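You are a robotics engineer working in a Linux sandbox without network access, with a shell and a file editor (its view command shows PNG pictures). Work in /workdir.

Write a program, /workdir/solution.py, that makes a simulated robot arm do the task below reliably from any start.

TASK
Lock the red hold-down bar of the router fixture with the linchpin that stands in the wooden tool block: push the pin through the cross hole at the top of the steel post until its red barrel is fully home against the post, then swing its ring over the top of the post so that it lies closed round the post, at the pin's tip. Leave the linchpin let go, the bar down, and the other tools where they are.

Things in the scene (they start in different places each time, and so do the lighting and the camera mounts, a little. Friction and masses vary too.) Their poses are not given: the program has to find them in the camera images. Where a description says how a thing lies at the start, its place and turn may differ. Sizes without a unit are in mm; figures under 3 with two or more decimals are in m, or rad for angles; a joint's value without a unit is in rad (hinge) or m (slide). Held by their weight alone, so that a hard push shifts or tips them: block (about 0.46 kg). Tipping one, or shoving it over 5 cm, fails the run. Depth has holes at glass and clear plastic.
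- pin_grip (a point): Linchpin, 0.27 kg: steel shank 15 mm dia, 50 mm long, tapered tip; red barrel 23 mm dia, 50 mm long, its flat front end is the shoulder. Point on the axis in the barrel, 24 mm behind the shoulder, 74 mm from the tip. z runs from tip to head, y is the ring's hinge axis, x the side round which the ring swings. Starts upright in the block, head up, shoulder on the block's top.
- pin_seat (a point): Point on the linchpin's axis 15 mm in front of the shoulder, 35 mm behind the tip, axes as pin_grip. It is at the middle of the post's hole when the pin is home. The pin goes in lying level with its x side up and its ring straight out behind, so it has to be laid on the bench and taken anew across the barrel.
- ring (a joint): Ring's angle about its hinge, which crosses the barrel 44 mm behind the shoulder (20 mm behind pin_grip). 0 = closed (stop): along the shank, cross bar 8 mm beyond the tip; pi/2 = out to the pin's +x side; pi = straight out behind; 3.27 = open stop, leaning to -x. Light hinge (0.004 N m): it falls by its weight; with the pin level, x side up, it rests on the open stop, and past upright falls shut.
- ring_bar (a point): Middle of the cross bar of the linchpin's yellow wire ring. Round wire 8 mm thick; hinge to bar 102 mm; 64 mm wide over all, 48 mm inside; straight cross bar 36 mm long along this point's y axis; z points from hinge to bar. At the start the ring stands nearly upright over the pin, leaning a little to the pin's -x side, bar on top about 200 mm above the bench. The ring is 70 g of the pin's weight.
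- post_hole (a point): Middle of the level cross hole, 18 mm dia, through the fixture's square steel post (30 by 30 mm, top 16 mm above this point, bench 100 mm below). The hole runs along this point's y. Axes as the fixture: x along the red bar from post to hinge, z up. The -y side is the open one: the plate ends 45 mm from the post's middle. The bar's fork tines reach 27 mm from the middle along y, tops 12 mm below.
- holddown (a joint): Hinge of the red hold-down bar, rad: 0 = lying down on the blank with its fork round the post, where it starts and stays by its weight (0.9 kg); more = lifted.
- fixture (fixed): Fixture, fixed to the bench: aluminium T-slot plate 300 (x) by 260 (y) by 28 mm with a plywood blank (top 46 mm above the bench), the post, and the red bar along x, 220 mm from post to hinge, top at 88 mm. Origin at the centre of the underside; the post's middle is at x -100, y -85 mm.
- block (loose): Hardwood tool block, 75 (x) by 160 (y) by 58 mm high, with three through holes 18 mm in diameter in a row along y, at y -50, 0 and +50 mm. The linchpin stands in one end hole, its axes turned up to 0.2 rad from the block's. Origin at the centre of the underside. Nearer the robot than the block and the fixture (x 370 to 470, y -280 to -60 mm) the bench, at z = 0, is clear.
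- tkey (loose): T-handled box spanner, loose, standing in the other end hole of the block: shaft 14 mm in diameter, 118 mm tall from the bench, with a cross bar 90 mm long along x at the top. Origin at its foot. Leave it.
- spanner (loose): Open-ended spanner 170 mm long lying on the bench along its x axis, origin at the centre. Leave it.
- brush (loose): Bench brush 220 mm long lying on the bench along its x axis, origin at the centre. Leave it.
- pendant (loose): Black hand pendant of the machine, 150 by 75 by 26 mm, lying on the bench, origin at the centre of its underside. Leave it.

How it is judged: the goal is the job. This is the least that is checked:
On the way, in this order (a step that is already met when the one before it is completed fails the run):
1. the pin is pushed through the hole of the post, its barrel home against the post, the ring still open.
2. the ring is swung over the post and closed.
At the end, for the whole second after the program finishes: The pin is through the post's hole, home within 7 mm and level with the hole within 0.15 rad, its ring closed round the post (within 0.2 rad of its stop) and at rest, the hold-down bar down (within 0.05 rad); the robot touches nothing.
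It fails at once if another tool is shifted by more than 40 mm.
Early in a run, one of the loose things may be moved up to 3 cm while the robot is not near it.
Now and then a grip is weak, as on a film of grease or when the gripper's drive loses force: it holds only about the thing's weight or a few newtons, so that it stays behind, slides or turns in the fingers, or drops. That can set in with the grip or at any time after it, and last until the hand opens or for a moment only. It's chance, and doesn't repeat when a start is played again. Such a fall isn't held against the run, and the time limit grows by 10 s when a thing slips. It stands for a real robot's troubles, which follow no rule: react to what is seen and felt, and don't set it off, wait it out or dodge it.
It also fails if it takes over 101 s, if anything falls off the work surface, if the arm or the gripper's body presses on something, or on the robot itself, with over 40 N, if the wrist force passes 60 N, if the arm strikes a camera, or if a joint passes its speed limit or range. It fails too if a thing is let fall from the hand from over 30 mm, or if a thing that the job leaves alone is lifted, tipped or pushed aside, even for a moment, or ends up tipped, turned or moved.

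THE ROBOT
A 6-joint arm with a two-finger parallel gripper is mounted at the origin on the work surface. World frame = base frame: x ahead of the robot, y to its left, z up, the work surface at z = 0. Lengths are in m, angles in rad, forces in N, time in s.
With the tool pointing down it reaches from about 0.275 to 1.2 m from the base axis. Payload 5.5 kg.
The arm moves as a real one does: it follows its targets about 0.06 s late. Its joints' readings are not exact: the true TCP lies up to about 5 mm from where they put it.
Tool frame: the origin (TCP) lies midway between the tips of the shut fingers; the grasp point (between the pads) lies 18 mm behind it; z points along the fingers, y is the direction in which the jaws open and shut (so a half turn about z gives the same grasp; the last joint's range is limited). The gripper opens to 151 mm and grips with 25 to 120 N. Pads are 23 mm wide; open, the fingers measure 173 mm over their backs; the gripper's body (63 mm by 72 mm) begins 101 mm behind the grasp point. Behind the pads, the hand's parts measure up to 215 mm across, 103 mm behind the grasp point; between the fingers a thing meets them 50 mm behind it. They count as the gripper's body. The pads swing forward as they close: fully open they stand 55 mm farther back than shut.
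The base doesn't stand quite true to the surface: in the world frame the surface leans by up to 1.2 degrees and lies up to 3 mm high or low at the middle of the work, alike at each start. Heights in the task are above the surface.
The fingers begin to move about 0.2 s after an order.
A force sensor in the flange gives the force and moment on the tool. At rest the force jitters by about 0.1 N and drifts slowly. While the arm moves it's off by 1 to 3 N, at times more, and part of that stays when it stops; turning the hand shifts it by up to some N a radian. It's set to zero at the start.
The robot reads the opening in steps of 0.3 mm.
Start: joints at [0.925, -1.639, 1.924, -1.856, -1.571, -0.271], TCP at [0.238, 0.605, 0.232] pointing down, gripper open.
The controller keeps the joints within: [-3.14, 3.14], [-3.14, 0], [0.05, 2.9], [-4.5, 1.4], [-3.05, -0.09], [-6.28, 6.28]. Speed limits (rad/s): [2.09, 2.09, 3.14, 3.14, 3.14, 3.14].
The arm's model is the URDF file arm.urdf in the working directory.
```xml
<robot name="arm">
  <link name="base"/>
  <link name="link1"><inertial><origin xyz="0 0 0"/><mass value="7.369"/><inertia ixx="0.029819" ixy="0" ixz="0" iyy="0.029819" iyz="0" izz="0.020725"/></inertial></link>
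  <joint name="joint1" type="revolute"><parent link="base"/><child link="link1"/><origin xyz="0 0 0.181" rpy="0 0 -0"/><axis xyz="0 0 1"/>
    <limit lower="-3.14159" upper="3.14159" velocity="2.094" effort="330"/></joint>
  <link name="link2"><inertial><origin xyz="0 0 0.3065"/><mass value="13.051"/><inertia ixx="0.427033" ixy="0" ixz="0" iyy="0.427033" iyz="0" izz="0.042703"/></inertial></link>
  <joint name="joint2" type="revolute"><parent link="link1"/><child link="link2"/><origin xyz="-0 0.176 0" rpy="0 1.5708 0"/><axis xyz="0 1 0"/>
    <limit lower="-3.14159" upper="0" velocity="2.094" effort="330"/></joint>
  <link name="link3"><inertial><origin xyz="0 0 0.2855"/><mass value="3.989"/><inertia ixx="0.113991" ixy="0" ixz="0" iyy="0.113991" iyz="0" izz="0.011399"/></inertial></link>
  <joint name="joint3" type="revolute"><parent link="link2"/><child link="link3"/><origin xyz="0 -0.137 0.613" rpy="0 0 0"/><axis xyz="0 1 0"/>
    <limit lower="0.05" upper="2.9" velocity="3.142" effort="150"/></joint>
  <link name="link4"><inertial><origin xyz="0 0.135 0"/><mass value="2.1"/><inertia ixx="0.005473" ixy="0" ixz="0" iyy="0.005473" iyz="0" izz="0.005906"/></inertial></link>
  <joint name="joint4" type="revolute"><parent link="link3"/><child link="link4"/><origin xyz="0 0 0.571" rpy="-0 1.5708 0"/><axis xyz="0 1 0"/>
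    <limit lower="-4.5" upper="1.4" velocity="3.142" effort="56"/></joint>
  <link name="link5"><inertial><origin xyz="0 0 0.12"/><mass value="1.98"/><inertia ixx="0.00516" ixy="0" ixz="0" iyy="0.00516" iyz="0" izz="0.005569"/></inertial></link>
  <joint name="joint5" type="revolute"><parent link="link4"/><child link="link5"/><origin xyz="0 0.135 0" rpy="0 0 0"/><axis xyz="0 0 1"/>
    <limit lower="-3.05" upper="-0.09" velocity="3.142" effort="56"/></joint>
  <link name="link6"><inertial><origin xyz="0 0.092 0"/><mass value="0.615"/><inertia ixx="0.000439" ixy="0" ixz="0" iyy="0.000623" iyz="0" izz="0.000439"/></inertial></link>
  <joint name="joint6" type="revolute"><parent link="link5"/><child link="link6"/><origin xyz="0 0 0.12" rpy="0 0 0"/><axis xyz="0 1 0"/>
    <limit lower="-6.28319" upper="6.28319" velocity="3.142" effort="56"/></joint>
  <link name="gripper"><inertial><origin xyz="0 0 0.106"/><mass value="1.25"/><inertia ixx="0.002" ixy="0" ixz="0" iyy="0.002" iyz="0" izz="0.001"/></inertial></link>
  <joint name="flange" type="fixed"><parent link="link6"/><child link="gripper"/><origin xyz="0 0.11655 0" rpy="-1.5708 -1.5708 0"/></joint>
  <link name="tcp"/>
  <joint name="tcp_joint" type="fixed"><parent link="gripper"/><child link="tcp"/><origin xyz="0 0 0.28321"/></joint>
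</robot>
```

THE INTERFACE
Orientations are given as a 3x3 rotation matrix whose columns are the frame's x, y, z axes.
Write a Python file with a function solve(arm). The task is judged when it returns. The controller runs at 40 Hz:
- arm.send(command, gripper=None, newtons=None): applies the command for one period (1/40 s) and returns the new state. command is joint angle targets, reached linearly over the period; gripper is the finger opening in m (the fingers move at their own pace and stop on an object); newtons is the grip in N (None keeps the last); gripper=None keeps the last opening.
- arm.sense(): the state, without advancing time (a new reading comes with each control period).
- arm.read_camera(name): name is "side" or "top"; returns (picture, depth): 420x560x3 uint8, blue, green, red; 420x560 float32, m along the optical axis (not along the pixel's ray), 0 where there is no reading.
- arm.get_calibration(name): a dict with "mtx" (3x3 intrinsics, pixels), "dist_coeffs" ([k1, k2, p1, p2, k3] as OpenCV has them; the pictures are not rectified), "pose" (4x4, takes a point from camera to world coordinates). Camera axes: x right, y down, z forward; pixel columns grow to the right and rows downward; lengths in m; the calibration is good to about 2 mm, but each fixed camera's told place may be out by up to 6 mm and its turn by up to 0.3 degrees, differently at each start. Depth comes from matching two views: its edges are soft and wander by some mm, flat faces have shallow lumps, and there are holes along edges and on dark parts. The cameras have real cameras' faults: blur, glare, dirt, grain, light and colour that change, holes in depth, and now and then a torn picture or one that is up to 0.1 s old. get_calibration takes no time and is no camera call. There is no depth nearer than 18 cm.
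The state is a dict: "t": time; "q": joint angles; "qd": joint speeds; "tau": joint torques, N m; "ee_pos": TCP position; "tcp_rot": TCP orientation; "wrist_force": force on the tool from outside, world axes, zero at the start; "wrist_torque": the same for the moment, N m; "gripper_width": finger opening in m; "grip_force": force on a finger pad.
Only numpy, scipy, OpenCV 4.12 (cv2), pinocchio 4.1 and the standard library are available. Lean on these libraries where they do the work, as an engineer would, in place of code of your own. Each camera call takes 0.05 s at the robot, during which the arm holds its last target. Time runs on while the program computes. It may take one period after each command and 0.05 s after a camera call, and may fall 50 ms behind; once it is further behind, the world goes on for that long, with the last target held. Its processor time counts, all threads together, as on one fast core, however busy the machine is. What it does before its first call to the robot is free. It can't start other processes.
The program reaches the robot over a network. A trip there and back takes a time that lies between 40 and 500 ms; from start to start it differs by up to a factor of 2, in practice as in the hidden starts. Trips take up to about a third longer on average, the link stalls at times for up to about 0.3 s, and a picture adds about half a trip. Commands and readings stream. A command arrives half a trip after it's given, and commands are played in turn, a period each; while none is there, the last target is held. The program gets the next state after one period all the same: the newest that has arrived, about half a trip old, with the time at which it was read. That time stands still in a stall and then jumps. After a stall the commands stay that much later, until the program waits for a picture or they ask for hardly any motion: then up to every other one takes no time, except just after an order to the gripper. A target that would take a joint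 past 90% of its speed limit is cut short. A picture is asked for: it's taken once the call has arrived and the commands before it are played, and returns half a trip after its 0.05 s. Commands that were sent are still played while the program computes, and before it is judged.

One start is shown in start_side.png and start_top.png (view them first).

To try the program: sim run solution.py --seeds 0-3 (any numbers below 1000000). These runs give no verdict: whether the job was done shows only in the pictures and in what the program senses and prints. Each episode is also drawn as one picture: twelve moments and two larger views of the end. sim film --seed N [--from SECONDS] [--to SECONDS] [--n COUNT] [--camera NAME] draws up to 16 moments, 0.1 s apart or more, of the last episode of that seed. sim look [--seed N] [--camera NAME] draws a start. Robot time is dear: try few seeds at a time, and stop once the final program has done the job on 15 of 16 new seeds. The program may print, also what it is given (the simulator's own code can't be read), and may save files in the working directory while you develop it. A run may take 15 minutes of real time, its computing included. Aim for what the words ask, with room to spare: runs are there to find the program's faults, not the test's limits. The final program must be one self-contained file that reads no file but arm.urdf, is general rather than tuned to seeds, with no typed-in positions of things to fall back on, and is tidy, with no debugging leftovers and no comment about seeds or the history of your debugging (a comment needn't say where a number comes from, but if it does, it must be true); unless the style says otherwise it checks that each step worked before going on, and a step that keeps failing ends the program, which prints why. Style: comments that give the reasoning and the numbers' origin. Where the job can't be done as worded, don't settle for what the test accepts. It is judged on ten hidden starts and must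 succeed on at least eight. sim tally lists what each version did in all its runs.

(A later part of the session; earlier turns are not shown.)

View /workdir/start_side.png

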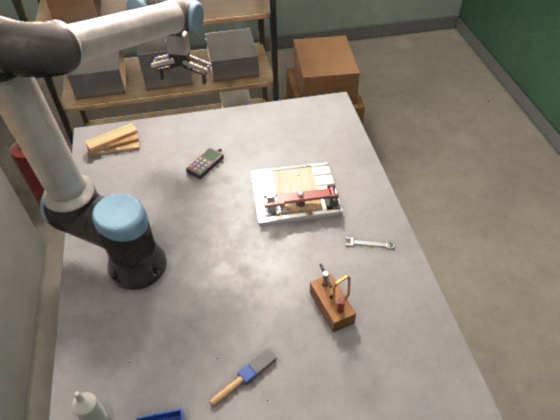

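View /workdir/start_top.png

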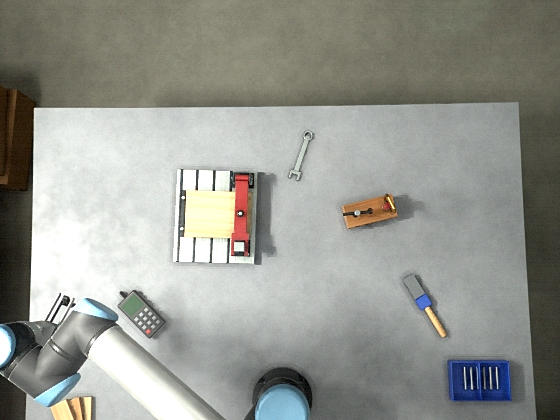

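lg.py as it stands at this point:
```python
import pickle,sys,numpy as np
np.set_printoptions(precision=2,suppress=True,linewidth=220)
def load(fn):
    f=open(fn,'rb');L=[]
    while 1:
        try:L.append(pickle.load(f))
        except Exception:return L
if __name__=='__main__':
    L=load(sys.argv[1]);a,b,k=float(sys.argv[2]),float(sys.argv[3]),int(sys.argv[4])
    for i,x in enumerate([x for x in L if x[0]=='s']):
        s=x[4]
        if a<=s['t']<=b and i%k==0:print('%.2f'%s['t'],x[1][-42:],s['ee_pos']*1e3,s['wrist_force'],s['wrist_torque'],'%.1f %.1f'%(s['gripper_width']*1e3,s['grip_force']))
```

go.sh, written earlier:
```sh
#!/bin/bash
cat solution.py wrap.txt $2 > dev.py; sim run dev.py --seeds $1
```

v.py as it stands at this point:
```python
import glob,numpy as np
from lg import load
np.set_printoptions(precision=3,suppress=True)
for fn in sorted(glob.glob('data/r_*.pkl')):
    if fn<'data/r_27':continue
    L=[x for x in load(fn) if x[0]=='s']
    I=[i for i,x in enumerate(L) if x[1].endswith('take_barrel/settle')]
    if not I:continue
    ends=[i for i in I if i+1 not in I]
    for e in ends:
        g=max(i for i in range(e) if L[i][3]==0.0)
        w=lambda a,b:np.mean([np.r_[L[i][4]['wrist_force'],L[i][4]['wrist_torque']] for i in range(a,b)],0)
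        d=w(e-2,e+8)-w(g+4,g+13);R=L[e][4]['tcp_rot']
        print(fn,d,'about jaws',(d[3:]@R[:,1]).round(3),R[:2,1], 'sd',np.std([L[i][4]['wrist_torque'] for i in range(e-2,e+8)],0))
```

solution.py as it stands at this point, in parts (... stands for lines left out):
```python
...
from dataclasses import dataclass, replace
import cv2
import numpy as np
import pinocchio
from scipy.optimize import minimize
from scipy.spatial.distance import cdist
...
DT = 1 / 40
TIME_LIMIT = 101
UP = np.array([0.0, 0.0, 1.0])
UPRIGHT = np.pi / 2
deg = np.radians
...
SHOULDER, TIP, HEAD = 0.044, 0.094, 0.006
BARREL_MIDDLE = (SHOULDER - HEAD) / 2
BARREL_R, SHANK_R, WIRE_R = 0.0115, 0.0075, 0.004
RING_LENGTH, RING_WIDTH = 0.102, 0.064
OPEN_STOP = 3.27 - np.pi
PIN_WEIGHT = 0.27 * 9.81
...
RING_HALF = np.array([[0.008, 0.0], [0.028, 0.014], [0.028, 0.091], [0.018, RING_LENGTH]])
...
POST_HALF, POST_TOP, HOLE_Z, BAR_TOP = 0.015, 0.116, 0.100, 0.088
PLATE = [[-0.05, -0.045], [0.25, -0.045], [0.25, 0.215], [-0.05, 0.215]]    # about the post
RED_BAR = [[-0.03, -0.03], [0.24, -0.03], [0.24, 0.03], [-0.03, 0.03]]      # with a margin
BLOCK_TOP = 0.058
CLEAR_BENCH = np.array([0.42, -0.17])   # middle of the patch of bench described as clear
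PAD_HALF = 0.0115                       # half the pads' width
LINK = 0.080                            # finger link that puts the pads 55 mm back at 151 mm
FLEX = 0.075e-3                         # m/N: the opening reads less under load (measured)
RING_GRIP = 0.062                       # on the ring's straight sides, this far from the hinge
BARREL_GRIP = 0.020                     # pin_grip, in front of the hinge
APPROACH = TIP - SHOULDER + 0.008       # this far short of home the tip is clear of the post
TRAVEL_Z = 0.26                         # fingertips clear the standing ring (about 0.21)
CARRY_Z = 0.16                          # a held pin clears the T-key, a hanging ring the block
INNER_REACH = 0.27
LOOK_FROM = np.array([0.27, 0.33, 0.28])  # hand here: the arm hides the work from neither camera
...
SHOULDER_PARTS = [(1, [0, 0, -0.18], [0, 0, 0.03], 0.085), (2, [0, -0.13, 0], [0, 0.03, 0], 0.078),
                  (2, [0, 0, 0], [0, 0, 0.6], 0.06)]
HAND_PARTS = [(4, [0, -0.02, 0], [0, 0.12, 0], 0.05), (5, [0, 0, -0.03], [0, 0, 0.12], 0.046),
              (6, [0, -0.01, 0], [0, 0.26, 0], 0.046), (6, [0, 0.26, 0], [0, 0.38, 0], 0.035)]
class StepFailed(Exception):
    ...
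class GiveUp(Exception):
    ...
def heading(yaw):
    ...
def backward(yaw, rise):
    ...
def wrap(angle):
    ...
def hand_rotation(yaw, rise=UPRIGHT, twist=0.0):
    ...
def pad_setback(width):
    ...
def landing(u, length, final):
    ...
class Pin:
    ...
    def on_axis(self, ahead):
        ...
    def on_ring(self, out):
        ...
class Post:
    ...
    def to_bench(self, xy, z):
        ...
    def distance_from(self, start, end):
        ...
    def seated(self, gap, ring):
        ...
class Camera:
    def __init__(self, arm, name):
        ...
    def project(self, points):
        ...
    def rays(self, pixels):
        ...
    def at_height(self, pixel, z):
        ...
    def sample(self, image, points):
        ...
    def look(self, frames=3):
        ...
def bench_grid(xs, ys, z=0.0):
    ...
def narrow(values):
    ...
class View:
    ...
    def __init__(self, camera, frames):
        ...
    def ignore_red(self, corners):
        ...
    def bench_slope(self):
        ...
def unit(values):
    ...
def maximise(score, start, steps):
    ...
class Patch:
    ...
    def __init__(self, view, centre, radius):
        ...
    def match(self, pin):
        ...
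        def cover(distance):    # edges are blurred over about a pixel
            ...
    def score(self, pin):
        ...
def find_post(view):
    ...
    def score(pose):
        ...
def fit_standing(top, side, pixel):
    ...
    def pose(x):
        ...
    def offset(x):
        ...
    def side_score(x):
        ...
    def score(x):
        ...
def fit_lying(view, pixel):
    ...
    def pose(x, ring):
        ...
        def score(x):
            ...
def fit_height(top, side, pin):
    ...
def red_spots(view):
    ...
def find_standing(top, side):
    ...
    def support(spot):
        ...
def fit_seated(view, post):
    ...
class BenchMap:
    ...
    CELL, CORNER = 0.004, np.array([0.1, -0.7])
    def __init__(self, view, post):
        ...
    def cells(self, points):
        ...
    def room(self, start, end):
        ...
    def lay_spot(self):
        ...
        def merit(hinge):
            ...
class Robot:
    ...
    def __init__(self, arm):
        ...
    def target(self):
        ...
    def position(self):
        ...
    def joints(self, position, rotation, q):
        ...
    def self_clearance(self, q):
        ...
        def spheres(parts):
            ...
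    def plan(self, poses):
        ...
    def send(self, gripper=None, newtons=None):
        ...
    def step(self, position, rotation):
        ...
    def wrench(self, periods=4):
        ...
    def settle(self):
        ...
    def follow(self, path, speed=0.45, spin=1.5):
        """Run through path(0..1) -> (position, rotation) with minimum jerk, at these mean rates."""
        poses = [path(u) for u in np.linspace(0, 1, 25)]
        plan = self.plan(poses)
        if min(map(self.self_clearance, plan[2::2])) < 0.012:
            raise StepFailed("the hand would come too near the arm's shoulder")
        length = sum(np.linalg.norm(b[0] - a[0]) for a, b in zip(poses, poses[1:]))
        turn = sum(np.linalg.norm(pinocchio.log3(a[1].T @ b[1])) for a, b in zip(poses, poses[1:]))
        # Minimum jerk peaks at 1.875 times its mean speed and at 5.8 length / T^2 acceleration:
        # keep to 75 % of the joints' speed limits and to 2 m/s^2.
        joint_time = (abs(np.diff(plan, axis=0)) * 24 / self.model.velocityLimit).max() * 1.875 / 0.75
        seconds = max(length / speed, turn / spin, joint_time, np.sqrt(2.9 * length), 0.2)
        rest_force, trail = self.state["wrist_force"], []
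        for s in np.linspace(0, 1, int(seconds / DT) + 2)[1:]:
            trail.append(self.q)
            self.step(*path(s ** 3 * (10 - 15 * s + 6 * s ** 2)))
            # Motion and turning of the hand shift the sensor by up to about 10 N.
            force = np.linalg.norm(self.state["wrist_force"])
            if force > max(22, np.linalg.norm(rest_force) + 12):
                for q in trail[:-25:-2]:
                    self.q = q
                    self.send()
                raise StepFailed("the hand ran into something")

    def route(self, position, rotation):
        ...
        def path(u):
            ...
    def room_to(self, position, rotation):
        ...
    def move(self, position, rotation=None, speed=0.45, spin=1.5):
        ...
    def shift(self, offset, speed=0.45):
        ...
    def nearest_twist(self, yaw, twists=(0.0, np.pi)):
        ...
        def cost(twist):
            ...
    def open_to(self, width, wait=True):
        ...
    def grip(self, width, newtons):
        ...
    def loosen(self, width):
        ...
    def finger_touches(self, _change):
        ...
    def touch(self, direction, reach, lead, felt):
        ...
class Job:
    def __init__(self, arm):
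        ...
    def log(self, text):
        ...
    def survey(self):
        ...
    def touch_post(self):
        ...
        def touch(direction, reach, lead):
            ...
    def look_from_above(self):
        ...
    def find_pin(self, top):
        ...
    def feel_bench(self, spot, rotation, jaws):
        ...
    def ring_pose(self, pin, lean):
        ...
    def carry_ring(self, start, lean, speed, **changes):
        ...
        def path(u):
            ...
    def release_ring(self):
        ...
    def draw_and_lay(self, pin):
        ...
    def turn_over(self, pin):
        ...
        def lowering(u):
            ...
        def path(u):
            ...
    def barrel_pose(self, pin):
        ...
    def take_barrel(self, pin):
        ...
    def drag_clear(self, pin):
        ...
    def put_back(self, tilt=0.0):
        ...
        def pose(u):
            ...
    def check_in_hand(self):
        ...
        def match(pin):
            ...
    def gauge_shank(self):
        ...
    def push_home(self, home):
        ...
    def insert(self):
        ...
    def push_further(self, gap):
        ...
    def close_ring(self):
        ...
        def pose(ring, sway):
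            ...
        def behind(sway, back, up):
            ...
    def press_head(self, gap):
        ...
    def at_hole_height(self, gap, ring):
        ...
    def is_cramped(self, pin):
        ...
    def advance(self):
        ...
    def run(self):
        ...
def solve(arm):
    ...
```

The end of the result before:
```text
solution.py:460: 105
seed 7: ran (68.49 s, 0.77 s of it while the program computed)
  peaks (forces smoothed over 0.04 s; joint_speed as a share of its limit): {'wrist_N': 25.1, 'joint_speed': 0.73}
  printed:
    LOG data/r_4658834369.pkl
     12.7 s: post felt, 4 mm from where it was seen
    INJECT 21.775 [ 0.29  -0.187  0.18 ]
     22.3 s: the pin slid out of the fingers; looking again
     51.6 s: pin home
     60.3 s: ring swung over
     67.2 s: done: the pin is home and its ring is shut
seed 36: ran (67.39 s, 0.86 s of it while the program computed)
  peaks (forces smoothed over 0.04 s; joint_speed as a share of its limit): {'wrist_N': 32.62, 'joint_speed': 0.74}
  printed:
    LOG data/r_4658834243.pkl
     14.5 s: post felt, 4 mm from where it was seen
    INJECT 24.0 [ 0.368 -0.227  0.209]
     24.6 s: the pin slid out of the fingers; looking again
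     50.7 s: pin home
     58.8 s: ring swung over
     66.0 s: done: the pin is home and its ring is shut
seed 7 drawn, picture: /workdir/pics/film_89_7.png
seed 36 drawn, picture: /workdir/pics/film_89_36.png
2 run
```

```bash
cd /workdir && sed -i 's/^\( *for y in np.arange(-0.22, -0.1, 0.01)\) if /\1\n                 if /' solution.py && sed -i 's/g=0.0642/g=0.0631/; s/==128/==122/; s/==134/==136/' inj2.txt && ./go.sh 7 inj2.txt | tee o.txt; f=$(grep -o 'data/r_[0-9]*.pkl' o.txt); python3 lg.py $f 21.4 27.5 6; sim film --seed 7 --from 21.5 --to 27 --n 12 --camera side
```

```text
seed 7: ran (67.11 s, 0.74 s of it while the program computed)
  peaks (forces smoothed over 0.04 s; joint_speed as a share of its limit): {'wrist_N': 25.26, 'joint_speed': 0.73}
  printed:
    LOG data/r_4729003288.pkl
     12.7 s: post felt, 4 mm from where it was seen
    INJECT 21.625 [ 0.29  -0.192  0.19 ]
     25.0 s: pin laid on the bench
     50.2 s: pin home
     58.9 s: ring swung over
     65.8 s: done: the pin is home and its ring is shut
seed 7 drawn, picture: /workdir/pics/film_90_7.png
1 run
21.43 dvance/draw_and_lay/carry_ring/follow/step [ 293.26 -191.33  192.11] [-2.58  1.94 -3.1 ] [ 0.25  0.45 -0.02] 62.1 43.2
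21.57 dvance/draw_and_lay/carry_ring/follow/step [ 290.16 -191.72  190.91] [-0.44  0.51 -2.31] [ 0.08  0.02 -0.  ] 62.1 43.2
21.73 dvance/draw_and_lay/carry_ring/follow/step [ 290.33 -189.39  184.71] [ 0.01 -2.87 -1.04] [-0.11  0.01 -0.  ] 62.1 43.2
21.88 dvance/draw_and_lay/carry_ring/follow/step [ 290.28 -179.94  163.16] [-0.4  -0.   -0.77] [0.45 0.01 0.  ] 62.1 43.2
22.02 dvance/draw_and_lay/carry_ring/follow/step [ 290.03 -166.95  133.09] [-1.22  1.89 -2.91] [ 1.29  0.   -0.  ] 63.2 17.6
22.18 dvance/draw_and_lay/carry_ring/follow/step [ 289.72 -156.93  109.2 ] [-0.72  3.39 -5.22] [ 1.92  0.03 -0.01] 63.2 17.6
22.32 dvance/draw_and_lay/carry_ring/follow/step [ 289.74 -153.59  101.  ] [-0.82  1.59 -3.57] [ 1.77  0.01 -0.01] 62.1 43.7
22.48 dvance/draw_and_lay/carry_ring/follow/step [ 290.06 -153.88  100.96] [-0.68  0.27 -2.1 ] [ 1.52 -0.   -0.01] 62.1 43.8
22.62 dvance/draw_and_lay/carry_ring/follow/step [ 290.12 -152.47   97.38] [-0.47 -0.16 -2.08] [ 1.54  0.01 -0.03] 62.1 43.8
22.77 dvance/draw_and_lay/carry_ring/follow/step [ 290.13 -147.84   86.63] [ 0.17  1.53 -3.01] [ 1.86 -0.01 -0.01] 62.1 43.8
22.93 dvance/draw_and_lay/carry_ring/follow/step [ 290.14 -141.27   70.84] [-0.78  1.89 -2.14] [ 2.11 -0.01 -0.02] 62.1 43.8
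23.07 dvance/draw_and_lay/carry_ring/follow/step [ 290.03 -134.15   52.51] [-1.05  2.72 -3.52] [ 2.59 -0.02 -0.02] 62.1 43.8
23.23 dvance/draw_and_lay/carry_ring/follow/step [ 289.9  -128.21   35.59] [-0.54  3.23 -3.93] [ 2.94 -0.01 -0.03] 62.1 43.8
23.38 dvance/draw_and_lay/carry_ring/follow/step [ 289.65 -124.29   23.27] [-1.57  2.82 -5.06] [ 3.22  0.02 -0.06] 62.1 43.8
23.52 dvance/draw_and_lay/carry_ring/follow/step [ 289.66 -122.53   17.39] [-0.8   1.9  -4.91] [ 2.99  0.01 -0.06] 62.1 43.7
23.67 /advance/draw_and_lay/release_ring/open_to [ 289.81 -122.26   16.51] [-0.68  1.49 -3.79] [ 2.9   0.04 -0.14] 62.1 43.7
23.82 /advance/draw_and_lay/release_ring/open_to [ 289.9  -122.3    16.62] [-0.55  1.91 -3.86] [ 2.93  0.03 -0.12] 62.1 43.7
23.98 /advance/draw_and_lay/release_ring/open_to [ 289.93 -122.32   16.66] [-0.47  1.98 -2.88] [ 2.55 -0.01 -0.04] 66.1 0.0
24.12 /advance/draw_and_lay/release_ring/open_to [ 290.02 -122.34   16.74] [-0.74  1.69 -2.81] [ 2.53 -0.02 -0.03] 88.5 0.0
24.27 release_ring/shift/move/follow/step [ 290.02 -122.36   16.77] [-0.54  1.71 -3.17] [ 2.57 -0.02 -0.02] 89.0 0.0
24.43 release_ring/shift/move/follow/step [ 289.61 -121.18   24.18] [-0.93  0.55 -5.05] [ 2.78 -0.01 -0.04] 89.0 0.0
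24.57 release_ring/shift/move/follow/step [ 289.68 -116.1    56.18] [-2.09  1.31 -4.77] [ 2.72 -0.   -0.03] 89.0 0.0
24.73 release_ring/shift/move/follow/step [ 290.3  -108.2   106.56] [-0.94  1.11 -2.97] [ 2.48 -0.03  0.  ] 89.0 0.0
24.88 release_ring/shift/move/follow/step [ 290.78 -101.08  152.34] [-1.51  1.87 -0.41] [ 2.28 -0.03 -0.02] 89.0 0.0
25.02 advance/look_from_above/move/follow/step [290.91 -97.67 174.21] [-1.14  1.33 -1.49] [ 2.29 -0.02 -0.01] 89.0 0.0
25.18 advance/look_from_above/move/follow/step [290.75 -96.78 176.02] [-1.73  0.85 -4.04] [ 2.55  0.06 -0.14] 89.0 0.0
25.32 advance/look_from_above/move/follow/step [299.58 -82.24 179.47] [-2.63  0.   -5.26] [ 2.43  0.19 -0.25] 89.0 0.0
25.48 advance/look_from_above/move/follow/step [324.8  -28.67 192.64] [ 1.64 -2.02 -4.37] [ 1.91 -0.06  0.02] 89.0 0.0
25.62 advance/look_from_above/move/follow/step [343.73  75.24 214.33] [ 3.54 -0.71 -0.48] [ 1.62 -0.51  0.31] 89.0 0.0
25.77 advance/look_from_above/move/follow/step [329.19 193.01 239.46] [-0.19  4.33 -0.18] [ 1.56 -0.23  0.08] 89.0 0.0
25.93 advance/look_from_above/move/follow/step [299.   276.56 261.93] [-1.42  3.87 -0.2 ] [ 0.94  0.15 -0.03] 89.0 0.0
26.07 advance/look_from_above/move/follow/step [278.05 319.39 276.37] [-2.31  0.88  0.19] [ 0.38  0.23 -0.  ] 89.0 0.0
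27.44 take_barrel/feel_bench/move/follow/step [270.48 333.49 281.29] [-0.58  0.56 -0.33] [ 0.05  0.   -0.  ] 89.0 0.0
picture: /workdir/pics/part_6_7.png
```

```bash
cd /workdir && grep -c DBG solution.py; sim run solution.py --seeds 100-103
```

```text
0
seed 100: ran (66.3 s, 0.9 s of it while the program computed)
  peaks (forces smoothed over 0.04 s; joint_speed as a share of its limit): {'wrist_N': 18.72, 'joint_speed': 0.74}
  printed:
     13.6 s: post felt, 10 mm from where it was seen
     26.0 s: pin laid on the bench
     49.5 s: pin home
     58.1 s: ring swung over
     65.0 s: done: the pin is home and its ring is shut
seed 101: ran (64.76 s, 0.53 s of it while the program computed)
  peaks (forces smoothed over 0.04 s; joint_speed as a share of its limit): {'wrist_N': 23.55, 'joint_speed': 0.74}
  printed:
     13.1 s: post felt, 4 mm from where it was seen
     25.4 s: pin laid on the bench
     48.3 s: pin home
     56.2 s: ring swung over
     63.4 s: done: the pin is home and its ring is shut
seed 102: ran (66.24 s, 0.78 s of it while the program computed)
  peaks (forces smoothed over 0.04 s; joint_speed as a share of its limit): {'wrist_N': 24.34, 'joint_speed': 0.74}
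  printed:
     12.0 s: post felt, 10 mm from where it was seen
     26.0 s: pin laid on the bench
     49.4 s: pin home
     57.5 s: ring swung over
     64.9 s: done: the pin is home and its ring is shut
seed 103: ran (77.15 s, 1.18 s of it while the program computed)
  peaks (forces smoothed over 0.04 s; joint_speed as a share of its limit): {'wrist_N': 26.97, 'joint_speed': 0.85}
  printed:
     12.9 s: post felt, 14 mm from where it was seen
     18.8 s: the hand ran into something; looking again
     34.4 s: pin laid on the bench
     59.4 s: pin home
     67.2 s: ring swung over
     75.8 s: done: the pin is home and its ring is shut
seed 100 drawn, picture: /workdir/pics/film_94_100.png
seed 101 drawn, picture: /workdir/pics/film_94_101.png
seed 102 drawn, picture: /workdir/pics/film_94_102.png
seed 103 drawn, picture: /workdir/pics/film_94_103.png
4 run
```

```bash
cd /workdir && sim film --seed 103 --from 17.4 --to 19.2 --n 12 --camera side; sim tally | tail -3; ./go.sh 103 | tee o.txt; f=$(grep -o 'data/r_[0-9]*.pkl' o.txt); python3 lg.py $f 17.2 19.4 2
```

```text
picture: /workdir/pics/part_7_103.png
version 20, dev.py: 2 runs, on seeds 7,36; peak wrist force 33 N, highest fall 35 mm, largest shift of a thing to be left alone 0 mm
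version 21, dev.py: 1 runs, on seeds 7; peak wrist force 25 N, highest fall 0 mm, largest shift of a thing to be left alone 0 mm
version 22, solution.py as it stands: 4 runs, on seeds 100-103; peak wrist force 27 N, highest fall 0 mm, largest shift of a thing to be left alone 0 mm
seed 103: ran (77.41 s, 1.49 s of it while the program computed)
  peaks (forces smoothed over 0.04 s; joint_speed as a share of its limit): {'wrist_N': 28.19, 'joint_speed': 0.86}
  printed:
    LOG data/r_4876334535.pkl
     13.0 s: post felt, 14 mm from where it was seen
     18.8 s: the hand ran into something; looking again
     34.9 s: pin laid on the bench
     59.6 s: pin home
     67.4 s: ring swung over
     76.0 s: done: the pin is home and its ring is shut
seed 103 drawn, picture: /workdir/pics/film_95_103.png
1 run
17.23 advance/draw_and_lay/move/follow/step [301.4  319.88 282.2 ] [-1.79  2.2  -0.25] [0.12 0.22 0.05] 94.0 0.0
17.28 advance/draw_and_lay/move/follow/step [310.49 315.56 281.97] [-1.78  2.74  0.11] [0.17 0.19 0.07] 94.0 0.0
17.33 advance/draw_and_lay/move/follow/step [321.04 310.1  281.67] [-1.47  2.53 -1.21] [0.17 0.19 0.06] 94.0 0.0
17.38 advance/draw_and_lay/move/follow/step [333.09 303.26 281.35] [-2.05  3.61 -0.91] [0.2  0.19 0.08] 94.0 0.0
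17.43 advance/draw_and_lay/move/follow/step [344.26 296.36 281.06] [-2.63  2.55 -0.86] [0.16 0.16 0.08] 94.0 0.0
17.48 advance/draw_and_lay/move/follow/step [361.59 284.49 280.61] [-1.99  4.9   0.06] [0.22 0.17 0.1 ] 94.0 0.0
17.53 advance/draw_and_lay/move/follow/step [377.9  271.97 280.22] [-2.33  4.48 -0.58] [0.18 0.13 0.07] 94.0 0.0
17.58 advance/draw_and_lay/move/follow/step [395.34 256.98 279.79] [-0.84  4.58  0.33] [0.17 0.09 0.07] 94.0 0.0
17.63 advance/draw_and_lay/move/follow/step [413.57 239.24 279.33] [-0.77  3.82 -1.39] [0.16 0.03 0.07] 94.0 0.0
17.68 advance/draw_and_lay/move/follow/step [432.41 218.61 278.9 ] [ 0.02  3.49 -2.51] [ 0.12 -0.07  0.03] 94.0 0.0
17.73 advance/draw_and_lay/move/follow/step [451.26 194.97 278.43] [ 0.55  4.66 -0.9 ] [ 0.04 -0.15  0.03] 94.0 0.0
17.78 advance/draw_and_lay/move/follow/step [469.68 168.38 277.95] [0.6  3.39 0.13] [-0.04 -0.21  0.03] 94.0 0.0
17.83 advance/draw_and_lay/move/follow/step [487.14 139.03 277.47] [-1.07  4.41 -1.15] [-0.12 -0.27  0.03] 94.0 0.0
17.88 advance/draw_and_lay/move/follow/step [503.19 107.3  277.  ] [ 0.91  5.38 -1.64] [-0.23 -0.36  0.01] 94.0 0.0
17.93 advance/draw_and_lay/move/follow/step [517.39  73.71 276.51] [ 0.39  2.94 -0.99] [-0.38 -0.41  0.01] 94.0 0.0
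17.98 advance/draw_and_lay/move/follow/step [529.48  38.85 276.02] [ 0.65 -0.11 -0.98] [-0.53 -0.43  0.01] 94.0 0.0
18.03 advance/draw_and_lay/move/follow/step [539.31   3.4  275.53] [ 0.77  0.88 -0.69] [-0.68 -0.45 -0.01] 94.0 0.0
18.08 advance/draw_and_lay/move/follow/step [546.9  -31.99 275.05] [1.37 1.55 0.02] [-0.82 -0.45 -0.02] 94.0 0.0
18.13 advance/draw_and_lay/move/follow/step [552.36 -66.73 274.55] [ 0.02  0.12 -1.77] [-0.94 -0.42 -0.  ] 94.0 0.0
18.15 advance/draw_and_lay/move/follow/step [553.75 -78.08 274.39] [-0.32  0.07  0.6 ] [-0.92 -0.44  0.03] 94.0 0.0
18.15 advance/draw_and_lay/move/follow/step [553.75 -78.08 274.39] [-0.32  0.07  0.6 ] [-0.92 -0.44  0.03] 94.0 0.0
18.15 advance/draw_and_lay/move/follow/step [553.75 -78.08 274.39] [-0.32  0.07  0.6 ] [-0.92 -0.44  0.03] 94.0 0.0
18.15 advance/draw_and_lay/move/follow/step [553.75 -78.08 274.39] [-0.32  0.07  0.6 ] [-0.92 -0.44  0.03] 94.0 0.0
18.15 advance/draw_and_lay/move/follow/step [553.75 -78.08 274.39] [-0.32  0.07  0.6 ] [-0.92 -0.44  0.03] 94.0 0.0
18.43 advance/draw_and_lay/move/follow/step [ 558.46 -180.16  272.25] [-0.    1.89  0.33] [-0.97 -0.25  0.04] 94.0 0.0
18.48 advance/draw_and_lay/move/follow/step [ 558.41 -179.72  272.48] [ 0.34  4.9  -0.48] [-0.56 -0.4  -0.05] 94.0 0.0
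18.53 run/advance/draw_and_lay/move/follow [ 558.09 -189.22  272.98] [ 0.67 12.09  2.62] [ 1.01 -0.22 -0.11] 94.0 0.0
18.58 run/advance/draw_and_lay/move/follow [ 557.46 -212.08  272.92] [0.25 2.5  1.56] [-0.76 -0.34  0.02] 94.0 0.0
18.63 run/advance/draw_and_lay/move/follow [ 556.12 -237.08  272.28] [-0.38  0.67  0.05] [-1.27 -0.32  0.07] 94.0 0.0
18.68 run/advance/draw_and_lay/move/follow [ 554.29 -260.55  271.55] [-0.26 -0.44 -0.43] [-1.39 -0.32  0.07] 94.0 0.0
18.73 run/advance/draw_and_lay/move/follow [ 552.22 -281.96  270.95] [-1.54  0.61  0.89] [-1.43 -0.31  0.06] 94.0 0.0
18.78 run/advance/draw_and_lay/move/follow [ 550.07 -301.43  270.4 ] [-0.3   0.31  0.39] [-1.46 -0.31  0.06] 94.0 0.0
18.83 main/solve/solve/run/open_to [ 547.94 -319.05  269.93] [0.14 0.2  0.21] [-1.44 -0.33  0.08] 94.0 0.0
18.88 main/solve/solve/run/open_to [ 545.91 -334.9   269.53] [-1.63 -1.45  1.73] [-1.62 -0.19  0.14] 94.0 0.0
18.93 main/solve/solve/run/open_to [ 545.57 -337.95  268.28] [ -4.66 -25.51  -4.82] [-5.82  0.2   0.79] 94.0 0.0
18.98 main/solve/solve/run/open_to [ 548.59 -314.73  268.03] [-0.21 -8.59 -2.17] [-3.09 -0.23  0.27] 94.0 0.0
19.03 main/solve/solve/run/open_to [ 553.1  -277.12  269.49] [-2.81 -6.09 -1.13] [-2.21 -0.35  0.11] 94.0 0.0
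19.08 main/solve/solve/run/open_to [ 557.07 -231.14  271.1 ] [-1.31 -5.55 -0.97] [-1.99 -0.5   0.03] 94.0 0.0
19.13 main/solve/solve/run/open_to [ 559.19 -177.62  272.47] [ 4.33 -6.12  0.44] [-1.88 -0.69 -0.04] 94.0 0.0
19.18 main/solve/solve/run/open_to [ 557.75 -117.65  273.68] [ 6.69  8.61 -0.24] [ 0.03 -1.22 -0.35] 94.0 0.0
19.23 main/solve/solve/run/open_to [553.3  -76.55 275.23] [-5.03 29.46  2.35] [ 4.01  0.48 -0.11] 94.0 0.0
19.28 main/solve/solve/run/open_to [551.9  -66.96 275.69] [-1.55  7.46  0.84] [0.27 0.01 0.01] 94.0 0.0
19.33 main/solve/solve/run/open_to [551.98 -66.6  275.31] [-0.63  2.18  0.13] [-0.66 -0.17  0.05] 94.0 0.0
19.38 main/solve/solve/run/open_to [552.22 -67.45 274.92] [-0.04  1.24 -0.5 ] [-0.83 -0.19  0.04] 95.4 0.0
```

```bash
cd /workdir && python3 - <<'E'
s=open('solution.py').read()
def rep(a,b):
    global s
    assert s.count(a)==1,a
    s=s.replace(a,b)
rep('''        rest_force, trail = self.state["wrist_force"], []
''','''        # Motion and turning of the hand shift the sensor by up to about 10 N. A stall of the link
        # stops the arm dead, with a jolt of about 35 N per m/s; the hand's mass is 0.18 m from the TCP.
        jolt = 45 * 1.875 * (length + 0.18 * turn) / seconds
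        limit, trail = max(22, np.linalg.norm(self.state["wrist_force"]) + 12, 10 + jolt), []
''')
rep('''            # Motion and turning of the hand shift the sensor by up to about 10 N.
            force = np.linalg.norm(self.state["wrist_force"])
            if force > max(22, np.linalg.norm(rest_force) + 12):
''','''            if np.linalg.norm(self.state["wrist_force"]) > limit:
''')
open('solution.py','w').write(s)
from lg import load
import glob,numpy as np
# jolts in free moves of all logs: force against recent speed
R=[]
for f in glob.glob('data/r_*.pkl'):
    L=[x for x in load(f) if x[0]=='s']
    if len(L)<50: continue
    t=np.array([x[4]['t'] for x in L]);p=np.array([x[4]['ee_pos'] for x in L]);F=np.array([np.linalg.norm(x[4]['wrist_force']) for x in L])
    for i in np.where(F>16)[0]:
        if i>14 and 'follow' in L[i][1]:
            v=max(np.linalg.norm(p[k]-p[k-2])/max(t[k]-t[k-2],.05) for k in range(i-12,i+1))
            if v>.12:R.append((round(F[i]),round(v,2),f[7:-4],round(t[i],1),L[i][1][-45:]))
for r in sorted(R,key=lambda r:-(r[0]-45*r[1]))[:20]:print(r)
E
```

```text
(47, np.float64(0.18), '3877578151', np.float64(21.1), 'run/advance/draw_and_lay/carry_ring/follow')
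(33, np.float64(0.13), '3528636402', np.float64(61.9), 'solve/run/advance/turn_over/follow')
(31, np.float64(0.14), '3528636402', np.float64(61.8), 'solve/run/advance/turn_over/follow')
(27, np.float64(0.14), '3528636402', np.float64(61.8), 'solve/run/advance/turn_over/follow')
(26, np.float64(0.16), '3877578151', np.float64(21.1), 'advance/draw_and_lay/carry_ring/follow/step')
(25, np.float64(0.14), '3528636402', np.float64(61.8), 'run/advance/turn_over/follow/step')
(20, np.float64(0.12), '2412066695', np.float64(34.2), 'insert/gauge_shank/move/follow/step')
(19, np.float64(0.13), '2412066695', np.float64(34.2), 'insert/gauge_shank/move/follow/step')
(19, np.float64(0.14), '2412066695', np.float64(34.3), 'insert/gauge_shank/move/follow/step')
(19, np.float64(0.14), '2412066695', np.float64(34.3), 'insert/gauge_shank/move/follow/step')
(19, np.float64(0.14), '2755125722', np.float64(40.0), 'insert/shift/move/follow/step')
(19, np.float64(0.14), '2755125722', np.float64(40.0), 'advance/insert/move/follow/step')
(19, np.float64(0.14), '2755125722', np.float64(40.0), 'advance/insert/move/follow/step')
(18, np.float64(0.12), '2755125722', np.float64(35.9), 'insert/gauge_shank/move/follow/step')
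(25, np.float64(0.28), '2412066695', np.float64(49.7), 'step_back/shift/move/follow/step')
(19, np.float64(0.15), '2412066695', np.float64(34.4), 'insert/gauge_shank/move/follow/step')
(18, np.float64(0.13), '2412066695', np.float64(34.2), 'insert/gauge_shank/move/follow/step')
(18, np.float64(0.13), '2755125722', np.float64(35.9), 'insert/gauge_shank/move/follow/step')
(21, np.float64(0.2), '3877713535', np.float64(42.7), 'advance/check_in_hand/put_back/follow/step')
(19, np.float64(0.16), '2412066695', np.float64(34.4), 'insert/gauge_shank/move/follow/step')
```

```bash
cd /workdir && sed -i 's/with a jolt of about 35 N per m\/s; the hand.s mass is 0.18 m from the TCP./a jolt of about 30 N per m\/s of the hand'"'"'s mass (0.18 m from the TCP)./' solution.py && grep -n -B1 -A3 "a jolt" solution.py; sim run solution.py --seeds 104-107; sim run solution.py --seeds 108-111
```

```text
562-        # Motion and turning of the hand shift the sensor by up to about 10 N. A stall of the link
563:        # stops the arm dead, a jolt of about 30 N per m/s of the hand's mass (0.18 m from the TCP).
564-        jolt = 45 * 1.875 * (length + 0.18 * turn) / seconds
565-        limit, trail = max(22, np.linalg.norm(self.state["wrist_force"]) + 12, 10 + jolt), []
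566-        for s in np.linspace(0, 1, int(seconds / DT) + 2)[1:]:
seed 104: ran (66.13 s, 0.89 s of it while the program computed)
  peaks (forces smoothed over 0.04 s; joint_speed as a share of its limit): {'wrist_N': 22.51, 'joint_speed': 0.75}
  printed:
     13.5 s: post felt, 6 mm from where it was seen
     26.2 s: pin laid on the bench
     49.6 s: pin home
     57.9 s: ring swung over
     64.8 s: done: the pin is home and its ring is shut
seed 105: ran (10.17 s)
  peaks (forces smoothed over 0.04 s; joint_speed as a share of its limit): {'wrist_N': 2.35, 'joint_speed': 0.58}
  printed:
    Stopped: the post is not where it was seen
seed 106: ran (35.63 s, 2.44 s of it while the program computed)
  peaks (forces smoothed over 0.04 s; joint_speed as a share of its limit): {'wrist_N': 27.88, 'joint_speed': 0.68}
  printed:
     14.0 s: post felt, 5 mm from where it was seen
     21.7 s: the jaws closed to 0 mm, not 64; looking again
     26.3 s: the pin is not to be seen; looking again
     29.1 s: the pin is not to be seen; looking again
     31.7 s: the pin is not to be seen; looking again
    Stopped: five steps have failed, the last because the pin is not to be seen
seed 107: ran (67.66 s, 0.49 s of it while the program computed)
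  peaks (forces smoothed over 0.04 s; joint_speed as a share of its limit): {'wrist_N': 23.41, 'joint_speed': 0.74}
  printed:
     14.6 s: post felt, 12 mm from where it was seen
     27.3 s: pin laid on the bench
     50.6 s: pin home
     58.4 s: ring swung over
     66.3 s: done: the pin is home and its ring is shut
seed 104 drawn, picture: /workdir/pics/film_99_104.png
seed 105 drawn, picture: /workdir/pics/film_99_105.png
seed 106 drawn, picture: /workdir/pics/film_99_106.png
seed 107 drawn, picture: /workdir/pics/film_99_107.png
4 run
seed 108: ran (68.76 s, 0.81 s of it while the program computed)
  peaks (forces smoothed over 0.04 s; joint_speed as a share of its limit): {'wrist_N': 22.02, 'joint_speed': 0.74}
  printed:
     14.1 s: post felt, 5 mm from where it was seen
     27.9 s: pin laid on the bench
     51.9 s: pin home
     60.0 s: ring swung over
     67.4 s: done: the pin is home and its ring is shut
seed 109: ran (68.61 s, 0.51 s of it while the program computed)
  peaks (forces smoothed over 0.04 s; joint_speed as a share of its limit): {'wrist_N': 22.52, 'joint_speed': 0.75}
  printed:
     15.2 s: post felt, 14 mm from where it was seen
     28.5 s: pin laid on the bench
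     51.9 s: pin home
     60.0 s: ring swung over
     67.3 s: done: the pin is home and its ring is shut
seed 110: ran (67.27 s, 0.67 s of it while the program computed)
  peaks (forces smoothed over 0.04 s; joint_speed as a share of its limit): {'wrist_N': 23.26, 'joint_speed': 0.75}
  printed:
     14.6 s: post felt, 13 mm from where it was seen
     26.9 s: pin laid on the bench
     50.9 s: pin home
     58.8 s: ring swung over
     65.9 s: done: the pin is home and its ring is shut
seed 111: ran (64.46 s, 0.51 s of it while the program computed)
  peaks (forces smoothed over 0.04 s; joint_speed as a share of its limit): {'wrist_N': 23.36, 'joint_speed': 0.74}
  printed:
     13.5 s: post felt, 9 mm from where it was seen
     25.3 s: pin laid on the bench
     48.2 s: pin home
     56.2 s: ring swung over
     63.1 s: done: the pin is home and its ring is shut
seed 108 drawn, picture: /workdir/pics/film_103_108.png
seed 109 drawn, picture: /workdir/pics/film_103_109.png
seed 110 drawn, picture: /workdir/pics/film_103_110.png
seed 111 drawn, picture: /workdir/pics/film_103_111.png
4 run
```

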